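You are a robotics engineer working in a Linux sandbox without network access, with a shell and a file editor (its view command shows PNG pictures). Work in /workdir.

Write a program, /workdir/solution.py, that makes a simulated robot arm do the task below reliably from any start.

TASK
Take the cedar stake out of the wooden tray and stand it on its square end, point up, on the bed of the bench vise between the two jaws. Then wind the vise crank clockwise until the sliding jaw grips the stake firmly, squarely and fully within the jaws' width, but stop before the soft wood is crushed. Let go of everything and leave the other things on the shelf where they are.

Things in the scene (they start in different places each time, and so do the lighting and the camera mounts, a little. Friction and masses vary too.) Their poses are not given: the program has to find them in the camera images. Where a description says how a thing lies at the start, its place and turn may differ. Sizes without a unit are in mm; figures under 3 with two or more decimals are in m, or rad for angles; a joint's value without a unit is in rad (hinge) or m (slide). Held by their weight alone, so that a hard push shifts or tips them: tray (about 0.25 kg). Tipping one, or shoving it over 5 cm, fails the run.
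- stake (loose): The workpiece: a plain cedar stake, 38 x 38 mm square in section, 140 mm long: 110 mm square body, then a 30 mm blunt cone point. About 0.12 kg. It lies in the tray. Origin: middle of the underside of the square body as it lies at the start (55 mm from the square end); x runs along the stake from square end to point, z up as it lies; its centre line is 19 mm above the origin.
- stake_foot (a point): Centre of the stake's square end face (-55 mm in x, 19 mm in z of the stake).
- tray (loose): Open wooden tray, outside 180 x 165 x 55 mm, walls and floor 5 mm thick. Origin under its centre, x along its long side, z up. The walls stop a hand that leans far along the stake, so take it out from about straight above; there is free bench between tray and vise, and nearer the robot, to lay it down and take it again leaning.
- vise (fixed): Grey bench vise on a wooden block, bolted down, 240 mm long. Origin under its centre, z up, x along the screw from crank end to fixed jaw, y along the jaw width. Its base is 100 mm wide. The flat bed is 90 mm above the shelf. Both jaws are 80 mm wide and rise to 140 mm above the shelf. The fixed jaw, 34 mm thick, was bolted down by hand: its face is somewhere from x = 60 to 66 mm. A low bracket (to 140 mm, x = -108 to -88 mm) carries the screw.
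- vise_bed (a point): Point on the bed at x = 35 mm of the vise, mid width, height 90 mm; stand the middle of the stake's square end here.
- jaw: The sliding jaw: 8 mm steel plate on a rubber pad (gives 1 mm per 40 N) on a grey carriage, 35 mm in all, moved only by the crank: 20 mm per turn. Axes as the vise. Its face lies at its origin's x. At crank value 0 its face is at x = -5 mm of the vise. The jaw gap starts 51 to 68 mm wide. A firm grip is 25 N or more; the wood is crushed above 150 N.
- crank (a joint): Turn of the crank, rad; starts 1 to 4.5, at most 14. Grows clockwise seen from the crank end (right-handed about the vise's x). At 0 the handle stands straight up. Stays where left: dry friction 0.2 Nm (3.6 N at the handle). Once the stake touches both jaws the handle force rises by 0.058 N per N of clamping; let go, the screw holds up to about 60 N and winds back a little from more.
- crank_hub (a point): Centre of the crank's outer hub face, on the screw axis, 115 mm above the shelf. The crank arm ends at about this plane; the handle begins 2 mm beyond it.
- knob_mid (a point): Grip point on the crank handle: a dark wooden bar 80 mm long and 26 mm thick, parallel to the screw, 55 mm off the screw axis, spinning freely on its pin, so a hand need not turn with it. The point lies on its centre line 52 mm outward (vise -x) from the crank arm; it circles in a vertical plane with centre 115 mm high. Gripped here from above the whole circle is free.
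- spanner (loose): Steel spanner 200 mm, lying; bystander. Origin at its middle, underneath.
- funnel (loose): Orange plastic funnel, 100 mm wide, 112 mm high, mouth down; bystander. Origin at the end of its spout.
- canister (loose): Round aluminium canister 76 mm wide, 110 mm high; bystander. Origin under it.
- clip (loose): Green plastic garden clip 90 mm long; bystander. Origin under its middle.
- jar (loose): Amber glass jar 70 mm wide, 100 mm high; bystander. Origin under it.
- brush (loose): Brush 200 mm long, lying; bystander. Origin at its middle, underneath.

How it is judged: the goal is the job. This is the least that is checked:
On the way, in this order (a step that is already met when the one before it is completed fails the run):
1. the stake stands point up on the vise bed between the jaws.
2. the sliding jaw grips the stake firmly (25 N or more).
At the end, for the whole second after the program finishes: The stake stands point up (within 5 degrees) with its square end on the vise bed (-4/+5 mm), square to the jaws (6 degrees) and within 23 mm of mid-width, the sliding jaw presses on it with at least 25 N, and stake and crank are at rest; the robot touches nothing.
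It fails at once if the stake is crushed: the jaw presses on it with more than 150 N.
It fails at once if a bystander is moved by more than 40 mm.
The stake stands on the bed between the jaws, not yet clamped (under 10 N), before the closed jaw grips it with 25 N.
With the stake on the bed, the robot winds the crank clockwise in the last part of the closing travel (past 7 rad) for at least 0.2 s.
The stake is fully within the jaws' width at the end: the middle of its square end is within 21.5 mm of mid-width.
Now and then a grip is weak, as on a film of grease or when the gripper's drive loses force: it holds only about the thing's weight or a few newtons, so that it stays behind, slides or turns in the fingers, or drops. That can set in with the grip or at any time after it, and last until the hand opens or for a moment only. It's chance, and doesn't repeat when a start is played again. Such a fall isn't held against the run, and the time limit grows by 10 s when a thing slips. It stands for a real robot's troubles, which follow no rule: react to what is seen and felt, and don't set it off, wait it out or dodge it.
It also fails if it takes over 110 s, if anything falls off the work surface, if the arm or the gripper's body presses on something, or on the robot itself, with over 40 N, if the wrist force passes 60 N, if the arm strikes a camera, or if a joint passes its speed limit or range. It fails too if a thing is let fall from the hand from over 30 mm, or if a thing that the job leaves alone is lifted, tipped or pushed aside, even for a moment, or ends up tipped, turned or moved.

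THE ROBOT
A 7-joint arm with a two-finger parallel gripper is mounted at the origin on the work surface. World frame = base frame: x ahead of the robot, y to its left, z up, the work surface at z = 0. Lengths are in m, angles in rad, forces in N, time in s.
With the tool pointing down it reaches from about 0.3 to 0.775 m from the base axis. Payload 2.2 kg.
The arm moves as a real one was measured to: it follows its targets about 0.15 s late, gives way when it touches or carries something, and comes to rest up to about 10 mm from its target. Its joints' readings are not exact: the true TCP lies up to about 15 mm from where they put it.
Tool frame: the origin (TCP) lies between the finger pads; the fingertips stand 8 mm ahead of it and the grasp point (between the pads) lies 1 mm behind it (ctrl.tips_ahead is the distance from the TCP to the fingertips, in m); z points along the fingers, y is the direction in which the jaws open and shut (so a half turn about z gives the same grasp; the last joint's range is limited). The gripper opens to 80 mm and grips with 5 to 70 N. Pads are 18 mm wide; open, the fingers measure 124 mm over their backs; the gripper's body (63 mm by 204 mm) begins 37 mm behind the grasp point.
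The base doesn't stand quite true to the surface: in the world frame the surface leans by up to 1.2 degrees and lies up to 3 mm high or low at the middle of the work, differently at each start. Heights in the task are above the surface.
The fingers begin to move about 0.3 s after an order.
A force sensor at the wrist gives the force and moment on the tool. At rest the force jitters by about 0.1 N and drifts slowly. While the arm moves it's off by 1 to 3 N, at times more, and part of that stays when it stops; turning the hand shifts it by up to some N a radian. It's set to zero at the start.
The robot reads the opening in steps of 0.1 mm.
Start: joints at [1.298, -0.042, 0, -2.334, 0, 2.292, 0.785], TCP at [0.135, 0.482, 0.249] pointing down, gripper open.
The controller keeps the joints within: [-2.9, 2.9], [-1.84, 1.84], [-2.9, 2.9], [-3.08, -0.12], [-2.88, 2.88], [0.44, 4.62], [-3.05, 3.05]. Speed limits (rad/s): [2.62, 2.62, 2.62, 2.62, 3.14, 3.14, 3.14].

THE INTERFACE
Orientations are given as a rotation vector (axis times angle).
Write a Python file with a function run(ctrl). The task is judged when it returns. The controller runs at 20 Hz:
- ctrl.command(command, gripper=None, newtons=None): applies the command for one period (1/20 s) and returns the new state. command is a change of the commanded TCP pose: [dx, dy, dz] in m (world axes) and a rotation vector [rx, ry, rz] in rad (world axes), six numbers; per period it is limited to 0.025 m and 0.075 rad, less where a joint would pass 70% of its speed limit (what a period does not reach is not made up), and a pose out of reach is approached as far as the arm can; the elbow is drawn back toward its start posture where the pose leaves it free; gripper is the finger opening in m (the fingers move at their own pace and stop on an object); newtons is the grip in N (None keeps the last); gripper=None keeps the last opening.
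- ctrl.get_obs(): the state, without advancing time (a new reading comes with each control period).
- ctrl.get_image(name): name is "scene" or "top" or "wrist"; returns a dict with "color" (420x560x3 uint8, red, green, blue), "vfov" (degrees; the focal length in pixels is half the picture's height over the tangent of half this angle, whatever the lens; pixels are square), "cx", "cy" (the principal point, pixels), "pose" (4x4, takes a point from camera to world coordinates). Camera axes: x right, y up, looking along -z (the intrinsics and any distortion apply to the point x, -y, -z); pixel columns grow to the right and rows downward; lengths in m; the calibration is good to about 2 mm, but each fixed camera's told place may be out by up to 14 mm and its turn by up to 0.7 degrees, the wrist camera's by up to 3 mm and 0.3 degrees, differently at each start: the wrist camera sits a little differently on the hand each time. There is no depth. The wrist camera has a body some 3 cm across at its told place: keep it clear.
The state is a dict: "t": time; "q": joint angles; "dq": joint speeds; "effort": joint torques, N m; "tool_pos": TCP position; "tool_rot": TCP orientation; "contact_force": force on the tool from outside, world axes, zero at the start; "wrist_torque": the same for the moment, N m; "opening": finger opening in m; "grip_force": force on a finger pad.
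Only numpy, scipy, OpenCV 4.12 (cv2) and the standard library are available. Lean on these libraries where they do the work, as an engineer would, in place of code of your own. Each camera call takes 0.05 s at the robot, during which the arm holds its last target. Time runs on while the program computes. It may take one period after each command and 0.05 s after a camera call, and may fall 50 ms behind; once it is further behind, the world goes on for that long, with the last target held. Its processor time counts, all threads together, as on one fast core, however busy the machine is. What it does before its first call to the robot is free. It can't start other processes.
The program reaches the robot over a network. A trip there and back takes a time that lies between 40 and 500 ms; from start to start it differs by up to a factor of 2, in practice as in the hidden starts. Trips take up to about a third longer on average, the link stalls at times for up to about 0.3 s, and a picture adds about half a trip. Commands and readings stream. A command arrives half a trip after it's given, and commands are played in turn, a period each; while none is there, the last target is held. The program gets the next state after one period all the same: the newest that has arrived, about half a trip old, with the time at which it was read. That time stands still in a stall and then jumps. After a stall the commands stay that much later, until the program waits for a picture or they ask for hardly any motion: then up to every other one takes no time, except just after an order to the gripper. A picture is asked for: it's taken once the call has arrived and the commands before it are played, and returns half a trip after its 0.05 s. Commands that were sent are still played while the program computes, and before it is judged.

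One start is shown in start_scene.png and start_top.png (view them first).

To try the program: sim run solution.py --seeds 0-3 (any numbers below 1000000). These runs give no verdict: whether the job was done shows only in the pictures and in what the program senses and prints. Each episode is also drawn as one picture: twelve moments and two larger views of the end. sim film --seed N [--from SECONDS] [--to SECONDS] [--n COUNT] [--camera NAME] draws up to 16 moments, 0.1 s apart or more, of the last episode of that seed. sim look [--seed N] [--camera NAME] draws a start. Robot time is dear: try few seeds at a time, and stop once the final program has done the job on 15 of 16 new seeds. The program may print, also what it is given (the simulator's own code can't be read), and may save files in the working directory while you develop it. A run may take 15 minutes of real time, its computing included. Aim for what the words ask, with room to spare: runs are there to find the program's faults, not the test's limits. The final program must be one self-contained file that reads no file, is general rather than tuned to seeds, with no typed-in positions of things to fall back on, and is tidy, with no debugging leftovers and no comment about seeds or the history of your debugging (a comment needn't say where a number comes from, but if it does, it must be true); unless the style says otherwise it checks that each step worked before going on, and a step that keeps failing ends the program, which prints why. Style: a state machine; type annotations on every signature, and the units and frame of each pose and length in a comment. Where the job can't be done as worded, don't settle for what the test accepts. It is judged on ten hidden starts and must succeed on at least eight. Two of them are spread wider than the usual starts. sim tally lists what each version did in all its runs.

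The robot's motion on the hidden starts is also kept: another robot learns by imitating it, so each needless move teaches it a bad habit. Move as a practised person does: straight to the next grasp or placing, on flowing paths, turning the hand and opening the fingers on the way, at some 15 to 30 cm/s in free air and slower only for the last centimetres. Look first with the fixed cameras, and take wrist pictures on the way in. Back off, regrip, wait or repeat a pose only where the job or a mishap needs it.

View /workdir/start_scene.png

View /workdir/start_top.png

```bash
cd /workdir; ls -la; sim --help; sim run --help; sim look --help; sim film --help; python3 -c "import sys;print(sys.version)"; nproc; python3 -c "import matplotlib"
```

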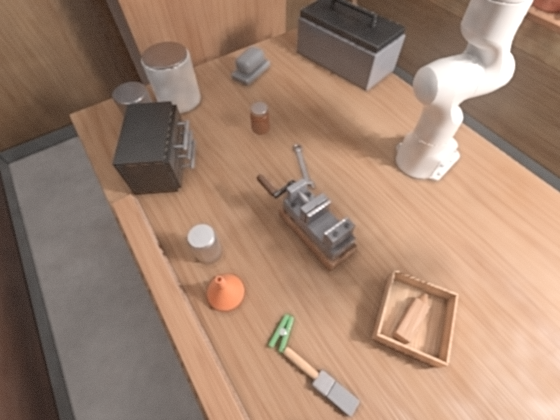

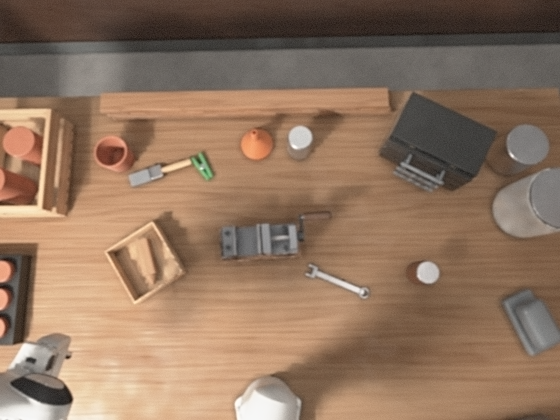

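```text
total 636
drwxr-xr-x  3 agent agent   4096 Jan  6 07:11 .
drwxr-xr-x 23 root  root    4096 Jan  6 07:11 ..
drwxr-xr-x  2 agent agent   4096 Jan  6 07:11 pics
-rw-r--r--  1 agent agent 309877 Jan  1  1970 start_scene.png
-rw-r--r--  1 agent agent 325405 Jan  1  1970 start_top.png
usage: sim [-h] {run,look,film,tally} ...

positional arguments:
  {run,look,film,tally}

options:
  -h, --help            show this help message and exit
usage: sim run [-h] [--seeds SEEDS] [--film] program

positional arguments:
  program

options:
  -h, --help     show this help message and exit
  --seeds SEEDS
  --film
usage: sim look [-h] [--seed SEED] [--camera CAMERA]

options:
  -h, --help       show this help message and exit
  --seed SEED
  --camera CAMERA
usage: sim film [-h] [--seed SEED] [--from START] [--to STOP] [--n N]
                [--camera CAMERA]

options:
  -h, --help       show this help message and exit
  --seed SEED
  --from START
  --to STOP
  --n N
  --camera CAMERA
3.13.15 (main, Aug  5 2026, 12:25:43) [GCC 15.3.0]
4
Traceback (most recent call last):
  File "<string>", line 1, in <module>
    import matplotlib
ModuleNotFoundError: No module named 'matplotlib'
```

```bash
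cd /workdir; sim tally; for s in 1 2 3; do for c in top scene wrist; do sim look --seed $s --camera $c; done; done; ls pics; python3 -c "import cv2,scipy,numpy;print(cv2.__version__,scipy.__version__,numpy.__version__)"
```

```text
no runs yet
picture: /workdir/pics/look_1.png
picture: /workdir/pics/look_2.png
picture: /workdir/pics/look_3.png
picture: /workdir/pics/look_4.png
picture: /workdir/pics/look_5.png
picture: /workdir/pics/look_6.png
picture: /workdir/pics/look_7.png
picture: /workdir/pics/look_8.png
picture: /workdir/pics/look_9.png
look_1.png
look_2.png
look_3.png
look_4.png
look_5.png
look_6.png
look_7.png
look_8.png
look_9.png
4.12.0 1.16.1 2.3.5
```

```bash
cd /workdir; python3 -c "
import cv2,numpy as np
I=[cv2.imread(f'pics/look_{i}.png') for i in range(1,10)]
print([i.shape for i in I])
cv2.imwrite('m.png',np.vstack([np.hstack(I[k:k+3]) for k in (0,3,6)]))"
```

View /workdir/m.png

```text
[(420, 560, 3), (420, 560, 3), (420, 560, 3), (420, 560, 3), (420, 560, 3), (420, 560, 3), (420, 560, 3), (420, 560, 3), (420, 560, 3)]
```

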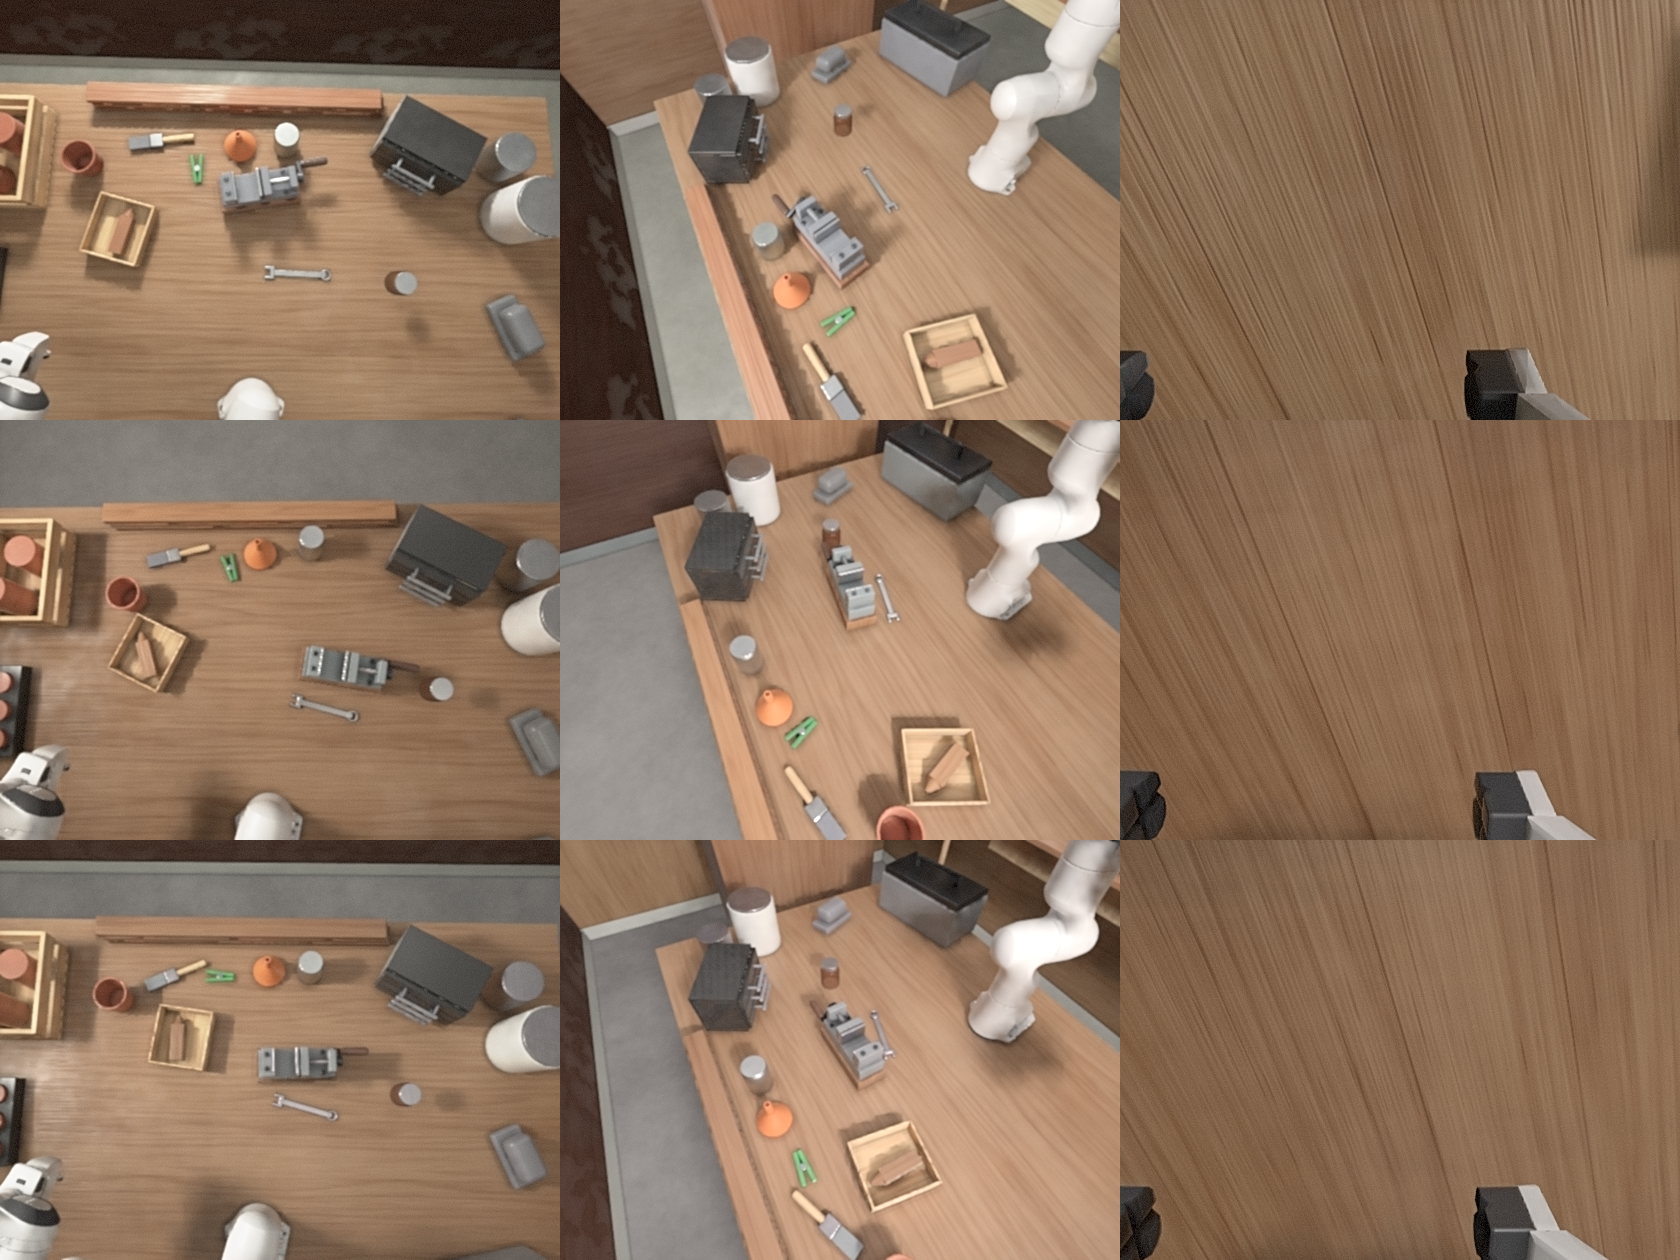

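```bash
cd /workdir; mkdir -p data; cat > probe.py <<'E'
import numpy as np, pickle, os, time
def run(ctrl):
    o=ctrl.get_obs(); D={'obs':o}
    ts=[o['t']]
    for n in ('top','scene','wrist'):
        D[n]=ctrl.get_image(n); ts.append(ctrl.get_obs()['t'])
    k=len([f for f in os.listdir('data') if f.startswith('p')])
    pickle.dump(D,open(f'data/p{k}.pkl','wb'))
    print(k,ts)
    if k==0:
        np.set_printoptions(precision=4,suppress=True)
        print(o,[a for a in dir(ctrl) if a[0]!='_'],ctrl.tips_ahead)
        for n in ('top','scene','wrist'): print({a:b for a,b in D[n].items() if a!='color'})
E
time sim run probe.py --seeds 0-3; ls data pics
```

```text
seed 0: ran (2.43 s)
  peaks (forces smoothed over 0.04 s; joint_speed as a share of its limit): {'wrist_N': 0.06, 'joint_speed': 0.0}
  printed:
    3 [0.0, 0.2667, 0.65, 1.025]
seed 1: ran (1.98 s)
  peaks (forces smoothed over 0.04 s; joint_speed as a share of its limit): {'wrist_N': 0.03, 'joint_speed': 0.0}
  printed:
    1 [0.0, 0.1583, 0.3917, 0.625]
seed 2: ran (2.26 s)
  peaks (forces smoothed over 0.04 s; joint_speed as a share of its limit): {'wrist_N': 0.06, 'joint_speed': 0.0}
  printed:
    0 [0.0, 0.225, 0.5417, 0.8667]
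    {'t': 0.0, 'q': array([ 1.2979, -0.0424,  0.0001, -2.3364, -0.    ,  2.2924,  0.7854]), 'dq': array([ 0.0008,  0.    ,  0.0009, -0.0019,  0.0007,  0.    ,  0.    ]), 'effort': array([ -0.0133, -27.3453,  -0.0479,  20.9307,   0.4616,   2.3577,
             0.0384]), 'tool_pos': array([0.1345, 0.4807, 0.2486]), 'tool_rot': array([ 2.5021,  1.8982, -0.002 ]), 'contact_force': array([0., 0., 0.]), 'wrist_torque': array([ 0.001 ,  0.0052, -0.0028]), 'grip_force': 0.0, 'opening': 0.08054599999999999} ['MotionError', 'command', 'get_image', 'get_obs', 'tips_ahead'] 0.008
    {'vfov': 54.714333004906585, 'cx': 283.1572249177497, 'cy': 209.56785994477886, 'pose': array([[ 0.0012,  0.985 , -0.1725,  0.3377],
           [-0.9989, -0.0068, -0.0462, -0.0949],
           [-0.0466,  0.1724,  0.9839,  1.2306],
           [ 0.    ,  0.    ,  0.    ,  1.    ]])}
    {'vfov': 68.29977109012623, 'cx': 277.66835767807146, 'cy': 208.4552304695102, 'pose': array([[-0.8956, -0.3749,  0.2396,  0.7424],
           [ 0.4446, -0.775 ,  0.4491,  0.3375],
           [ 0.0174,  0.5087,  0.8607,  0.8483],
           [ 0.    ,  0.    ,  0.    ,  1.    ]])}
    {'vfov': 50.76200513777569, 'cx': 274.25725762290256, 'cy': 210.94061523236059, 'pose': array([[ 0.9632,  0.2513,  0.0955,  0.1755],
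           [-0.2688,  0.9   ,  0.3431,  0.5499],
           [ 0.0003, -0.3561,  0.9344,  0.3328],
           [ 0.    ,  0.    ,  0.    ,  1.    ]])}
seed 3: ran (1.98 s)
  peaks (forces smoothed over 0.04 s; joint_speed as a share of its limit): {'wrist_N': 0.05, 'joint_speed': 0.0}
  printed:
    2 [0.0, 0.1667, 0.4, 0.625]
4 run
data:
p0.pkl
p1.pkl
p2.pkl
p3.pkl

pics:
look_1.png
look_2.png
look_3.png
look_4.png
look_5.png
look_6.png
look_7.png
look_8.png
look_9.png

real	0m4.142s
user	0m0.026s
sys	0m0.000s
```

```bash
cd /workdir; rm data/*; cat > probe.py <<'E'
import numpy as np, pickle
def run(ctrl):
    D={'obs':ctrl.get_obs()}
    for n in ('top','scene'):
        D[n]=ctrl.get_image(n)
    k='%.5f'%D['top']['vfov']
    pickle.dump(D,open(f'data/p{k}.pkl','wb'))
    print('KEY',k)
E
cat > rn.py <<'E'
import sys,re,os,glob
s=None
for l in sys.stdin:
    print(l,end='')
    m=re.match(r'seed (\d+)',l)
    if m: s=m.group(1)
    m=re.search(r'KEY (\S+)',l)
    if m:
        for f in glob.glob(f'data/?{m.group(1)}.pkl'): os.rename(f,f'data/{os.path.basename(f)[0]}_{s}.pkl')
E
sim run probe.py --seeds 0-19 | python3 rn.py | grep seed; ls data; ls pics/run
cat > tools.py <<'E'
import numpy as np,cv2,pickle
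def load(n): return pickle.load(open(f'data/{n}.pkl','rb'))
def proj(im,P):
    T=im['pose'];f=210/np.tan(np.radians(im['vfov'])/2)
    c=(P-T[:3,3])@T[:3,:3]
    return np.stack([im['cx']+f*c[...,0]/-c[...,2],im['cy']-f*c[...,1]/-c[...,2]],-1)
def rect(im,z,x0=.25,x1=.85,y0=-.45,y1=.55,r=.002):
    X,Y=np.meshgrid(np.arange(x1,x0,-r),np.arange(y1,y0,-r),indexing='ij')
    uv=proj(im,np.stack([X,Y,0*X+z],-1)).astype('f4')
    return cv2.remap(im['color'][...,::-1],uv[...,0],uv[...,1],cv2.INTER_CUBIC)
def grid(L,n):
    L=list(L)
    while len(L)%n: L.append(0*L[0])
    return np.vstack([np.hstack(L[i:i+n]) for i in range(0,len(L),n)])
E
python3 -c "
from tools import *
cv2.imwrite('m.png',grid([rect(load(f'p_{s}')['top'],.05) for s in range(20)],4))"
```

View /workdir/m.png

```text
seed 0: ran (2.05 s)
seed 1: ran (1.75 s)
seed 2: ran (1.93 s)
seed 3: ran (1.76 s)
seed 4: ran (1.97 s)
seed 5: ran (1.91 s)
seed 6: ran (1.75 s)
seed 7: ran (1.99 s)
seed 8: ran (1.83 s)
seed 9: ran (1.82 s)
seed 10: ran (1.93 s)
seed 11: ran (1.92 s)
seed 12: ran (1.92 s)
seed 13: ran (1.77 s)
seed 14: ran (1.91 s)
seed 15: ran (1.95 s)
seed 16: ran (1.8 s)
seed 17: ran (2.05 s)
seed 18: ran (2.03 s)
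seed 19: ran (2.02 s)
p_0.pkl
p_12.pkl
p_14.pkl
p_16.pkl
p_17.pkl
p_18.pkl
p_4.pkl
p_8.pkl
ls: cannot access 'pics/run': No such file or directory
Traceback (most recent call last):
  File "<string>", line 3, in <module>
    cv2.imwrite('m.png',grid([rect(load(f'p_{s}')['top'],.05) for s in range(20)],4))
                                   ~~~~^^^^^^^^^^
  File "/workdir/tools.py", line 2, in load
    def load(n): return pickle.load(open(f'data/{n}.pkl','rb'))
                                    ~~~~^^^^^^^^^^^^^^^^^^^^^^
FileNotFoundError: [Errno 2] No such file or directory: 'data/p_1.pkl'
```

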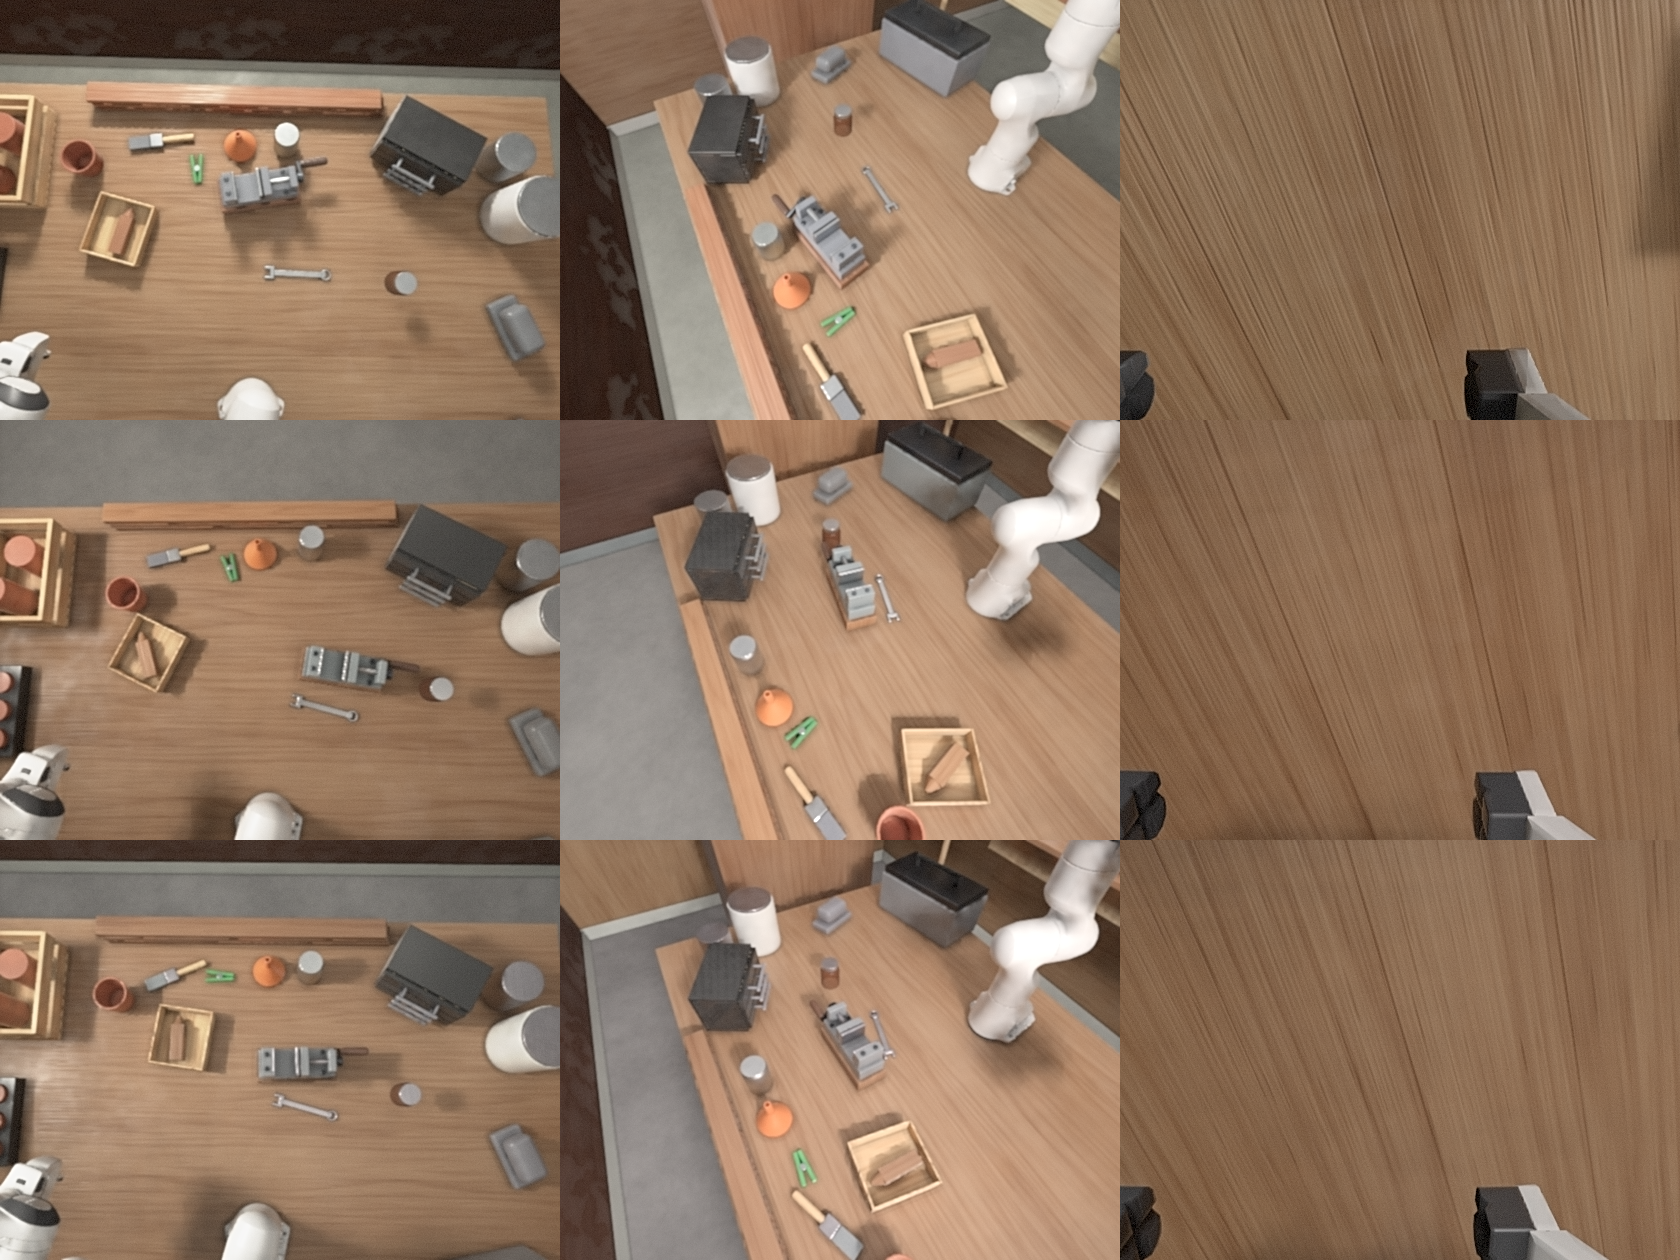

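```bash
cd /workdir; i=900; for f in data/p_*.pkl; do mv $f data/p_$i.pkl; i=$((i+1)); done; sed -i "s/k='%.5f'%D\['top'\]\['vfov'\]/k='%.7f'%abs(D['top']['pose'][0,3])/" probe.py; sim run probe.py --seeds 20-31 | python3 rn.py | grep -c seed; ls data pics pics/*/
python3 -c "
from tools import *
S=list(range(900,908))+list(range(20,32))
cv2.imwrite('m.png',grid([rect(load(f'p_{s}')['top'],.05) for s in S],4))
for s in S:
  D=load(f'p_{s}');print(s,D['top']['vfov'],D['top']['pose'][:3,3].round(3),D['scene']['vfov'],D['scene']['pose'][:3,3].round(3))"
```

View /workdir/m.png

```text
12
data:
p_20.pkl
p_21.pkl
p_22.pkl
p_23.pkl
p_24.pkl
p_25.pkl
p_26.pkl
p_27.pkl
p_28.pkl
p_29.pkl
p_30.pkl
p_31.pkl
p_900.pkl
p_901.pkl
p_902.pkl
p_903.pkl
p_904.pkl
p_905.pkl
p_906.pkl
p_907.pkl

pics:
look_1.png
look_2.png
look_3.png
look_4.png
look_5.png
look_6.png
look_7.png
look_8.png
look_9.png
900 54.714333004906585 [ 0.348 -0.083  1.249] 68.29977109012623 [0.776 0.307 0.863]
901 54.714333004906585 [ 0.358 -0.037  1.234] 68.29977109012623 [0.739 0.368 0.863]
902 54.714333004906585 [ 0.371 -0.101  1.252] 68.29977109012623 [0.751 0.316 0.822]
903 54.714333004906585 [ 0.335 -0.057  1.253] 68.29977109012623 [0.759 0.334 0.84 ]
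904 54.714333004906585 [ 0.354 -0.068  1.235] 68.29977109012623 [0.77  0.338 0.859]
905 54.714333004906585 [ 0.353 -0.075  1.243] 68.29977109012623 [0.774 0.334 0.847]
906 54.714333004906585 [ 0.309 -0.09   1.232] 68.29977109012623 [0.741 0.316 0.836]
907 54.714333004906585 [ 0.339 -0.059  1.255] 68.29977109012623 [0.749 0.339 0.854]
20 54.714333004906585 [ 0.326 -0.036  1.271] 68.29977109012623 [0.741 0.35  0.836]
21 54.714333004906585 [ 0.39  -0.043  1.275] 68.29977109012623 [0.795 0.356 0.843]
22 54.714333004906585 [ 0.341 -0.074  1.24 ] 68.29977109012623 [0.787 0.356 0.849]
23 54.714333004906585 [ 0.338 -0.077  1.231] 68.29977109012623 [0.767 0.34  0.83 ]
24 54.714333004906585 [ 0.317 -0.057  1.25 ] 68.29977109012623 [0.76  0.358 0.853]
25 54.714333004906585 [ 0.354 -0.067  1.254] 68.29977109012623 [0.774 0.358 0.841]
26 54.714333004906585 [ 0.363 -0.056  1.24 ] 68.29977109012623 [0.77  0.355 0.812]
27 54.714333004906585 [ 0.328 -0.055  1.256] 68.29977109012623 [0.767 0.352 0.858]
28 54.714333004906585 [ 0.313 -0.07   1.259] 68.29977109012623 [0.742 0.34  0.845]
29 54.714333004906585 [ 0.368 -0.04   1.217] 68.29977109012623 [0.793 0.357 0.849]
30 54.714333004906585 [ 0.335 -0.061  1.216] 68.29977109012623 [0.766 0.343 0.829]
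31 54.714333004906585 [ 0.313 -0.091  1.229] 68.29977109012623 [0.761 0.329 0.853]
ls: cannot access 'pics/*/': No such file or directory
```

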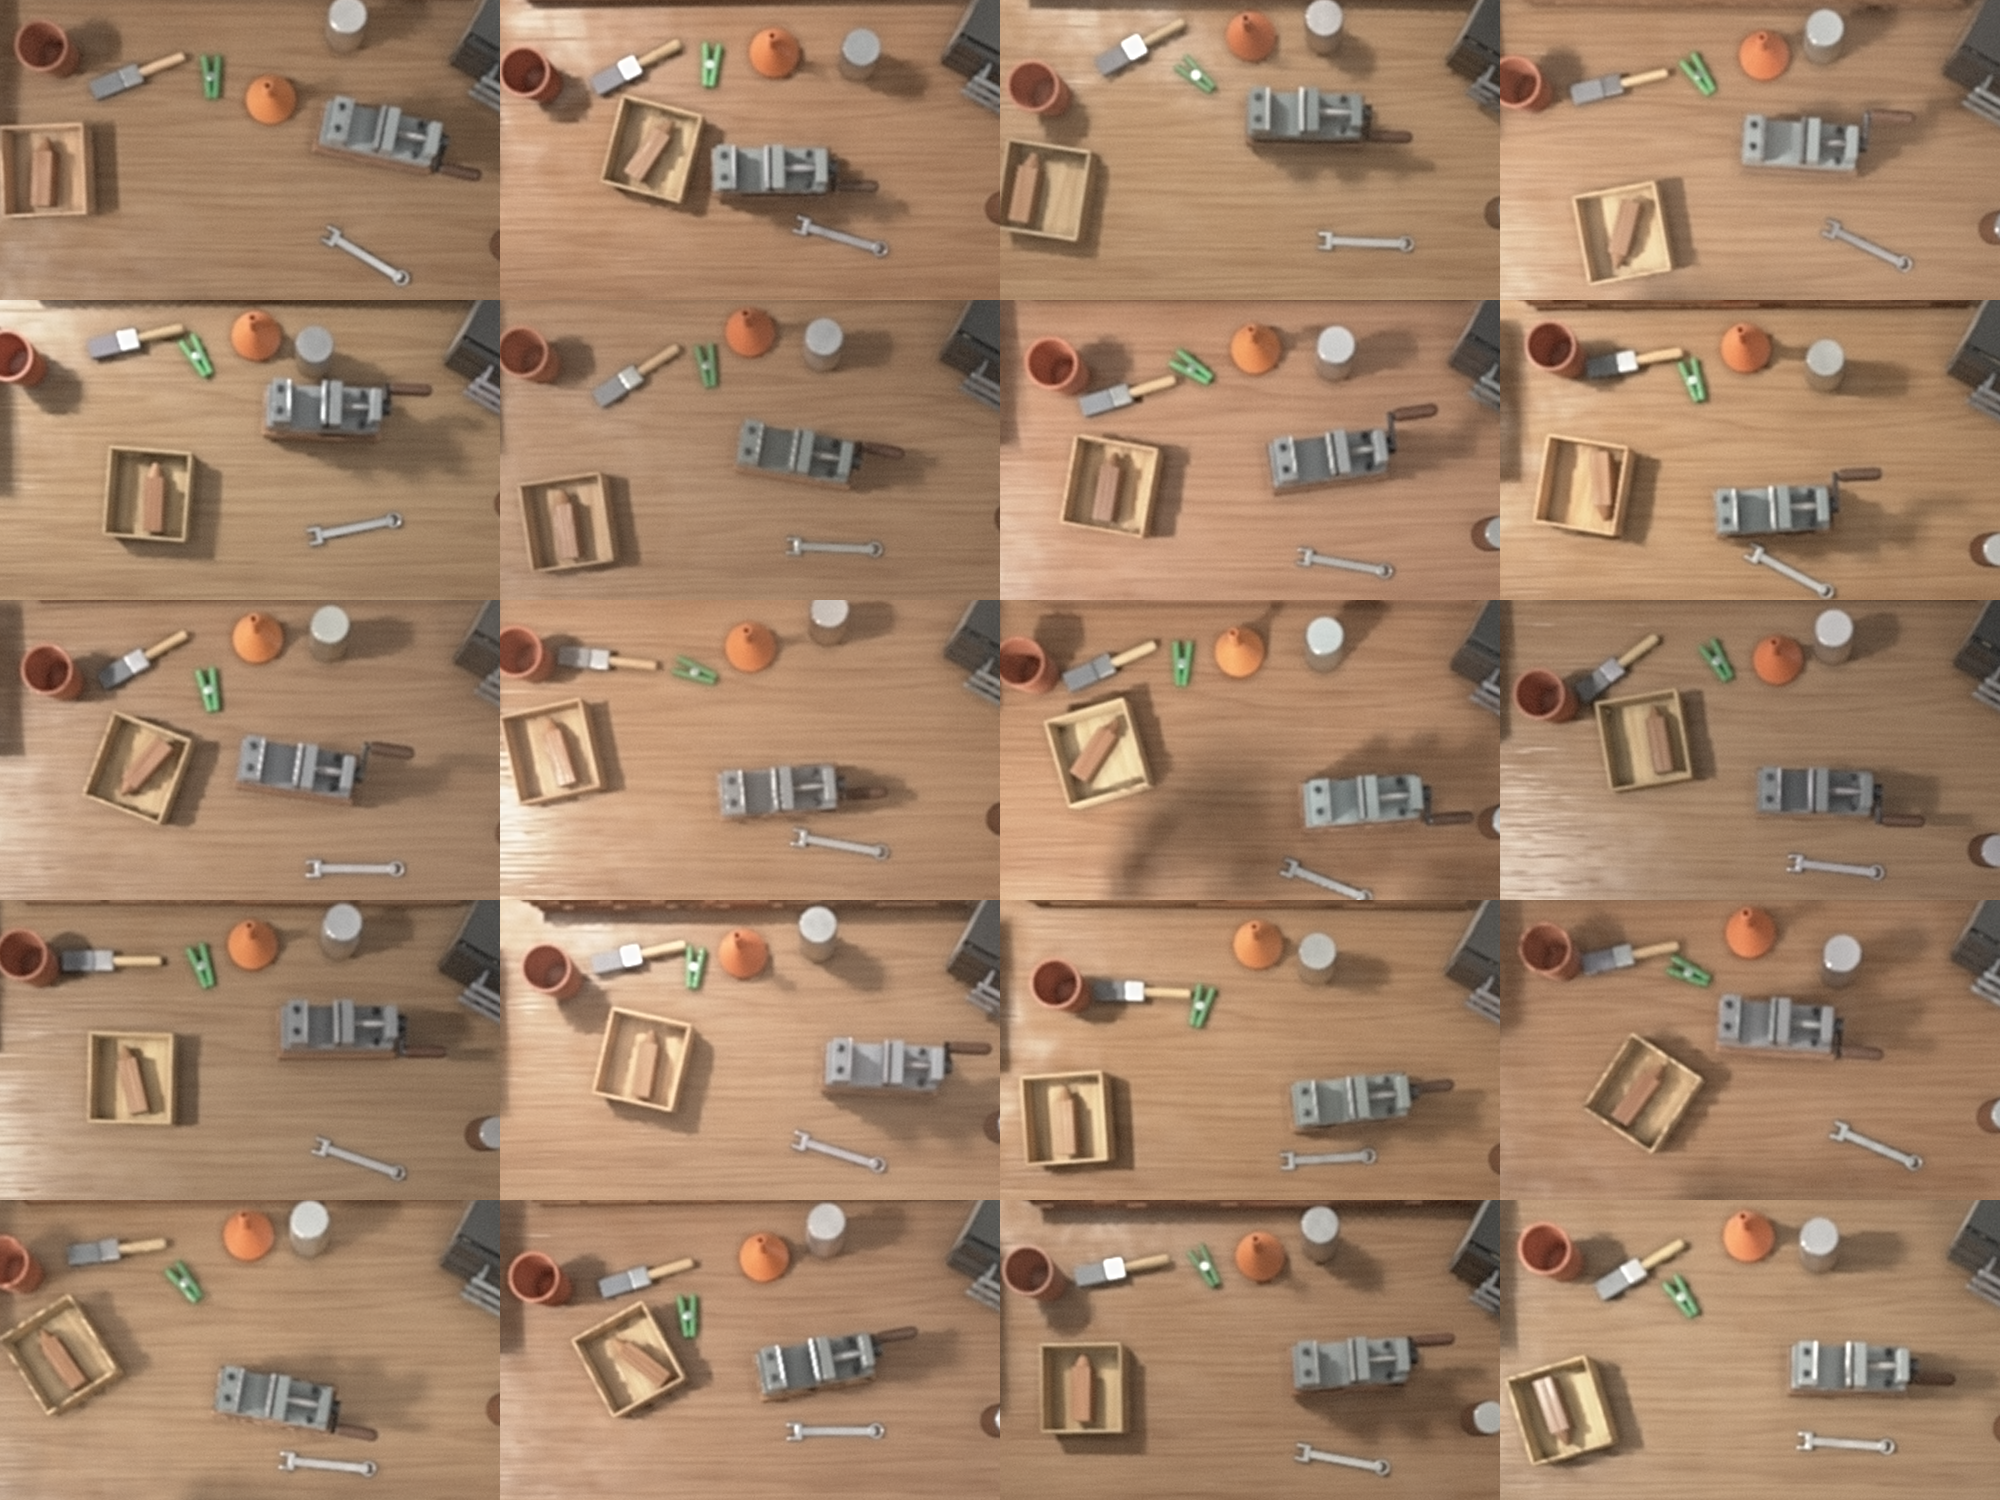

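```bash
cd /workdir; cat > kin.py <<'E'
import numpy as np
from scipy.spatial.transform import Rotation as Rot
A=[0,0,0,.0825,-.0825,0,.088];Dd=[.333,0,.316,0,.384,0,0];AL=[0,-1,1,1,-1,1,1]
Q0=np.array([1.298,-0.042,0,-2.334,0,2.292,0.785])
LO=np.array([-2.9,-1.84,-2.9,-3.08,-2.88,.44,-3.05]);HI=np.array([2.9,1.84,2.9,-.12,2.88,4.62,3.05])
def fk(q,all=False):
    T=np.eye(4);F=[]
    for a,d,al,t in zip(A,Dd,AL,q):
        ca,sa=np.cos(al*np.pi/2),np.sin(al*np.pi/2);c,s=np.cos(t),np.sin(t)
        T=T@np.array([[c,-s,0,a],[s*ca,c*ca,-sa,-d*sa],[s*sa,c*sa,ca,d*ca],[0,0,0,1]]);F.append(T)
    E=np.eye(4);E[:3,:3]=Rot.from_rotvec([0,0,-np.pi/4]).as_matrix();E[2,3]=.107+.1034
    T=T@E
    return (T,F) if all else T
def jac(q):
    T,F=fk(q,True)
    return T,np.array([np.r_[np.cross(f[:3,2],T[:3,3]-f[:3,3]),f[:3,2]] for f in F]).T
def track(q,p,R,n=60,k=.05):
    T=fk(q);p0=T[:3,3];R0=T[:3,:3];w=Rot.from_matrix(R@R0.T).as_rotvec();Q=[]
    for i in range(n+15):
        s=min(1,(i+1)/n);pt=p0+s*(p-p0);Rt=Rot.from_rotvec(s*w).as_matrix()@R0
        for j in range(2):
            T,J=jac(q);e=np.r_[pt-T[:3,3],Rot.from_matrix(Rt@T[:3,:3].T).as_rotvec()]
            Ji=J.T@np.linalg.inv(J@J.T+1e-4*np.eye(6))
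            q=np.clip(q+Ji@e+(np.eye(7)-Ji@J)@(Q0-q)*k,LO,HI)
        Q.append(q)
    return q,np.linalg.norm(fk(q)[:3,3]-p),np.array(Q)
def hand(yaw,pitch):
    return (Rot.from_rotvec([0,0,yaw])*Rot.from_rotvec([0,-pitch,0])*Rot.from_rotvec([np.pi,0,0])).as_matrix()
if __name__=='__main__':
    np.set_printoptions(precision=2,suppress=True,linewidth=200)
    print(fk(Q0).round(4))
    q1,_,_=track(Q0,np.array([.5,.35,.2]),hand(0,0))
    for yaw in (0,-90):
      for pitch in (45,60,70,80,90):
        for x,y in ((.40,0),(.45,0),(.55,0),(.66,0),(.45,-.2),(.62,-.2)):
            q,_,Qa=track(q1,np.array([x,y,.26]),hand(np.radians(yaw),np.radians(pitch)))
            q,e,Qb=track(q,np.array([x,y,.18]),hand(np.radians(yaw),np.radians(pitch)),20)
            T,F=fk(q,True);Q=np.vstack([Qa,Qb])
            print(yaw,pitch,x,y,q,'err %.3f margin %.2f'%(e,np.minimum(Q-LO,HI-Q).min()),'wrist',F[5][:3,3],'sv %.3f'%np.linalg.svd(jac(q)[1])[1][-1])
E
python3 kin.py
```

```text
[[ 0.27  0.96  0.    0.13]
 [ 0.96 -0.27 -0.    0.48]
 [-0.    0.   -1.    0.25]
 [ 0.    0.    0.    1.  ]]
0 45 0.4 0 [ 1.09 -1.02 -1.54 -2.89 -2.33  2.46  2.24] err 0.000 margin 0.19 wrist [ 0.24 -0.09  0.32] sv 0.121
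0 45 0.45 0 [ 1.28 -1.05 -1.6  -2.75 -2.3   2.43  2.22] err 0.000 margin 0.33 wrist [ 0.29 -0.09  0.32] sv 0.144
0 45 0.55 0 [-1.32  0.53  1.19 -2.34 -2.32  2.84  2.65] err 0.000 margin 0.00 wrist [ 0.42 -0.08  0.35] sv 0.136
0 45 0.66 0 [ 0.1   0.46 -0.15 -2.25 -0.19  3.5   0.99] err 0.000 margin 0.77 wrist [ 0.45 -0.02  0.27] sv 0.130
0 45 0.45 -0.2 [ 1.28 -0.51 -1.84 -2.78 -0.05  3.55  0.07] err 0.000 margin 0.25 wrist [ 0.25 -0.14  0.28] sv 0.090
0 45 0.62 -0.2 [ 0.5   0.54 -0.82 -2.07  1.94  2.67 -1.07] err 0.000 margin 0.64 wrist [ 0.49 -0.12  0.35] sv 0.161
0 60 0.4 0 [ 1.06 -1.17 -1.68 -2.95 -2.84  2.38  2.43] err 0.000 margin 0.04 wrist [ 0.22 -0.09  0.29] sv 0.135
0 60 0.45 0 [ 1.24 -1.24 -1.72 -2.81 -2.78  2.33  2.37] err 0.000 margin 0.10 wrist [ 0.27 -0.09  0.29] sv 0.163
0 60 0.55 0 [-1.56  1.04  1.38 -2.48 -2.72  2.44  2.57] err 0.000 margin 0.00 wrist [ 0.38 -0.09  0.3 ] sv 0.189
0 60 0.66 0 [ 0.29  0.61 -0.34 -2.26 -0.14  3.9   1.06] err 0.000 margin 0.69 wrist [ 0.44 -0.02  0.21] sv 0.190
0 60 0.45 -0.2 [ 0.84 -1.59 -1.87 -2.57 -2.42  2.67  1.47] err 0.000 margin 0.25 wrist [ 0.23 -0.26  0.23] sv 0.174
0 60 0.62 -0.2 [-0.24  0.64 -0.31 -2.17 -0.72  3.99  1.22] err 0.000 margin 0.56 wrist [ 0.4  -0.24  0.22] sv 0.157
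0 70 0.4 0 [ 1.08 -1.08 -1.7  -2.98 -2.88  2.32  2.73] err 0.027 margin 0.00 wrist [ 0.21 -0.08  0.28] sv 0.125
0 70 0.45 0 [ 1.23 -1.26 -1.79 -2.84 -2.88  2.29  2.54] err 0.022 margin 0.00 wrist [ 0.26 -0.08  0.27] sv 0.162
0 70 0.55 0 [ 1.48 -1.46 -1.81 -2.54 -2.88  2.29  2.35] err 0.013 margin 0.00 wrist [ 0.35 -0.09  0.25] sv 0.219
0 70 0.66 0 [ 0.32  0.73 -0.37 -2.22 -0.06  4.14  1.06] err 0.000 margin 0.48 wrist [ 0.43 -0.02  0.17] sv 0.210
0 70 0.45 -0.2 [ 0.75 -1.84 -1.98 -2.55 -2.58  2.73  1.35] err 0.000 margin 0.00 wrist [ 0.23 -0.25  0.18] sv 0.186
0 70 0.62 -0.2 [-0.2   0.75 -0.34 -2.14 -0.57  4.23  1.15] err 0.000 margin 0.39 wrist [ 0.39 -0.23  0.17] sv 0.188
0 80 0.4 0 [ 1.11 -0.76 -1.6  -3.06 -2.88  2.13  3.05] err 0.069 margin 0.00 wrist [ 0.19 -0.05  0.29] sv 0.087
0 80 0.45 0 [ 1.33 -0.83 -1.72 -2.9  -2.88  2.12  3.05] err 0.062 margin 0.00 wrist [ 0.24 -0.06  0.28] sv 0.114
0 80 0.55 0 [ 1.55 -1.2  -1.85 -2.58 -2.88  2.21  2.8 ] err 0.048 margin 0.00 wrist [ 0.34 -0.07  0.26] sv 0.198
0 80 0.66 0 [ 0.34  0.86 -0.39 -2.15  0.03  4.35  1.08] err 0.000 margin 0.27 wrist [ 0.44 -0.03  0.13] sv 0.209
0 80 0.45 -0.2 [ 0.72 -1.84 -2.05 -2.48 -2.77  2.89  1.39] err 0.029 margin 0.00 wrist [ 0.21 -0.26  0.15] sv 0.198
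0 80 0.62 -0.2 [-0.18  0.87 -0.34 -2.08 -0.45  4.44  1.12] err 0.000 margin 0.18 wrist [ 0.4  -0.23  0.13] sv 0.195
0 90 0.4 0 [ 1.14 -0.58 -1.59 -3.08 -2.88  1.93  3.05] err 0.108 margin 0.00 wrist [ 0.18 -0.05  0.28] sv 0.067
0 90 0.45 0 [ 1.39 -0.67 -1.77 -2.97 -2.88  1.93  3.05] err 0.105 margin 0.00 wrist [ 0.22 -0.05  0.27] sv 0.088
0 90 0.55 0 [ 1.68 -0.88 -1.93 -2.66 -2.88  1.99  3.05] err 0.091 margin 0.00 wrist [ 0.32 -0.05  0.25] sv 0.158
0 90 0.66 0 [ 0.35  0.99 -0.4  -2.05  0.12  4.53  1.09] err 0.000 margin 0.09 wrist [ 0.45 -0.03  0.1 ] sv 0.200
0 90 0.45 -0.2 [ 0.63 -1.84 -2.14 -2.43 -2.78  3.04  1.22] err 0.079 margin 0.00 wrist [ 0.18 -0.28  0.1 ] sv 0.200
0 90 0.62 -0.2 [-0.17  0.99 -0.34 -1.98 -0.35  4.62  1.12] err 0.000 margin 0.00 wrist [ 0.41 -0.23  0.1 ] sv 0.190
-90 45 0.4 0 [ 0.72 -0.02 -0.44 -2.56 -0.89  2.06  3.05] err 0.000 margin 0.00 wrist [0.35 0.1  0.38] sv 0.199
-90 45 0.45 0 [ 1.02  0.14 -0.78 -2.42 -0.81  2.13  3.05] err 0.000 margin 0.00 wrist [0.39 0.1  0.37] sv 0.157
-90 45 0.55 0 [ 1.32  0.77 -1.19 -2.14 -0.08  2.3   2.61] err 0.000 margin 0.16 wrist [0.46 0.13 0.34] sv 0.165
-90 45 0.66 0 [ 0.97  0.91 -0.99 -1.69 -0.06  2.16  2.56] err 0.000 margin 0.48 wrist [0.57 0.14 0.34] sv 0.150
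-90 45 0.45 -0.2 [ 0.66  0.14 -0.9  -2.46 -1.12  2.4   3.04] err 0.000 margin 0.00 wrist [ 0.38 -0.09  0.37] sv 0.136
-90 45 0.62 -0.2 [ 0.85  0.96 -1.15 -1.94  0.11  2.51  2.23] err 0.000 margin 0.70 wrist [ 0.53 -0.04  0.32] sv 0.173
-90 60 0.4 0 [ 1.22  0.16 -0.84 -2.5  -0.9   1.92  3.05] err 0.000 margin 0.00 wrist [0.35 0.15 0.35] sv 0.147
-90 60 0.45 0 [ 1.63  0.71 -1.3  -2.41 -0.39  2.23  2.94] err 0.000 margin 0.00 wrist [0.38 0.16 0.33] sv 0.150
-90 60 0.55 0 [ 1.4   1.02 -1.23 -2.09 -0.09  2.22  2.65] err 0.000 margin 0.08 wrist [0.47 0.17 0.31] sv 0.184
-90 60 0.66 0 [ 1.03  1.06 -1.05 -1.64 -0.18  2.07  2.66] err 0.000 margin 0.38 wrist [0.58 0.17 0.31] sv 0.148
-90 60 0.45 -0.2 [ 1.15  0.55 -1.32 -2.48 -0.99  2.51  3.05] err 0.000 margin 0.00 wrist [ 0.39 -0.05  0.34] sv 0.122
-90 60 0.62 -0.2 [ 0.96  1.2  -1.25 -1.94  0.07  2.51  2.36] err 0.000 margin 0.51 wrist [ 0.53 -0.02  0.29] sv 0.182
-90 70 0.4 0 [ 1.84  0.93 -1.34 -2.53 -0.25  2.2   2.9 ] err 0.000 margin 0.00 wrist [0.32 0.18 0.29] sv 0.175
-90 70 0.45 0 [ 1.7   1.04 -1.3  -2.39 -0.18  2.21  2.8 ] err 0.000 margin 0.00 wrist [0.37 0.18 0.29] sv 0.194
-90 70 0.55 0 [ 1.42  1.15 -1.23 -2.06 -0.13  2.16  2.71] err 0.000 margin 0.05 wrist [0.47 0.19 0.28] sv 0.188
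-90 70 0.66 0 [ 1.05  1.16 -1.07 -1.59 -0.26  2.    2.72] err 0.000 margin 0.32 wrist [0.58 0.19 0.28] sv 0.146
-90 70 0.45 -0.2 [ 1.32  1.1  -1.36 -2.53 -0.38  2.72  2.8 ] err 0.000 margin 0.00 wrist [ 0.37 -0.02  0.29] sv 0.198
-90 70 0.62 -0.2 [ 1.    1.35 -1.29 -1.93  0.02  2.49  2.46] err 0.000 margin 0.37 wrist [ 0.53 -0.01  0.26] sv 0.184
-90 80 0.4 0 [ 1.87  1.2  -1.28 -2.49 -0.1   2.15  2.8 ] err 0.000 margin 0.00 wrist [0.32 0.2  0.25] sv 0.209
-90 80 0.45 0 [ 1.74  1.29 -1.28 -2.35 -0.06  2.15  2.73] err 0.000 margin 0.00 wrist [0.37 0.2  0.25] sv 0.213
-90 80 0.55 0 [ 1.43  1.26 -1.22 -2.01 -0.2   2.09  2.77] err 0.000 margin 0.04 wrist [0.47 0.2  0.25] sv 0.189
-90 80 0.66 0 [ 1.06  1.26 -1.08 -1.54 -0.34  1.93  2.78] err 0.000 margin 0.27 wrist [0.58 0.2  0.25] sv 0.142
-90 80 0.45 -0.2 [ 1.4   1.43 -1.29 -2.52 -0.02  2.69  2.62] err 0.000 margin 0.00 wrist [0.37 0.   0.24] sv 0.226
-90 80 0.62 -0.2 [ 1.03  1.49 -1.31 -1.91 -0.05  2.44  2.57] err 0.000 margin 0.22 wrist [0.53 0.   0.24] sv 0.183
-90 90 0.4 0 [ 1.91  1.43 -1.23 -2.44 -0.02  2.08  2.74] err 0.000 margin 0.00 wrist [0.32 0.21 0.21] sv 0.222
-90 90 0.45 0 [ 1.75  1.42 -1.24 -2.3  -0.1   2.08  2.76] err 0.000 margin 0.00 wrist [0.37 0.21 0.21] sv 0.215
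-90 90 0.55 0 [ 1.43  1.35 -1.2  -1.97 -0.28  2.01  2.83] err 0.000 margin 0.02 wrist [0.47 0.21 0.22] sv 0.187
-90 90 0.66 0 [ 1.06  1.35 -1.09 -1.49 -0.42  1.84  2.82] err 0.000 margin 0.22 wrist [0.58 0.21 0.22] sv 0.138
-90 90 0.45 -0.2 [ 1.47  1.68 -1.23 -2.48  0.14  2.61  2.59] err 0.000 margin 0.00 wrist [0.36 0.01 0.2 ] sv 0.226
-90 90 0.62 -0.2 [ 1.04  1.59 -1.32 -1.87 -0.15  2.38  2.7 ] err 0.000 margin 0.08 wrist [0.54 0.01 0.21] sv 0.180
```

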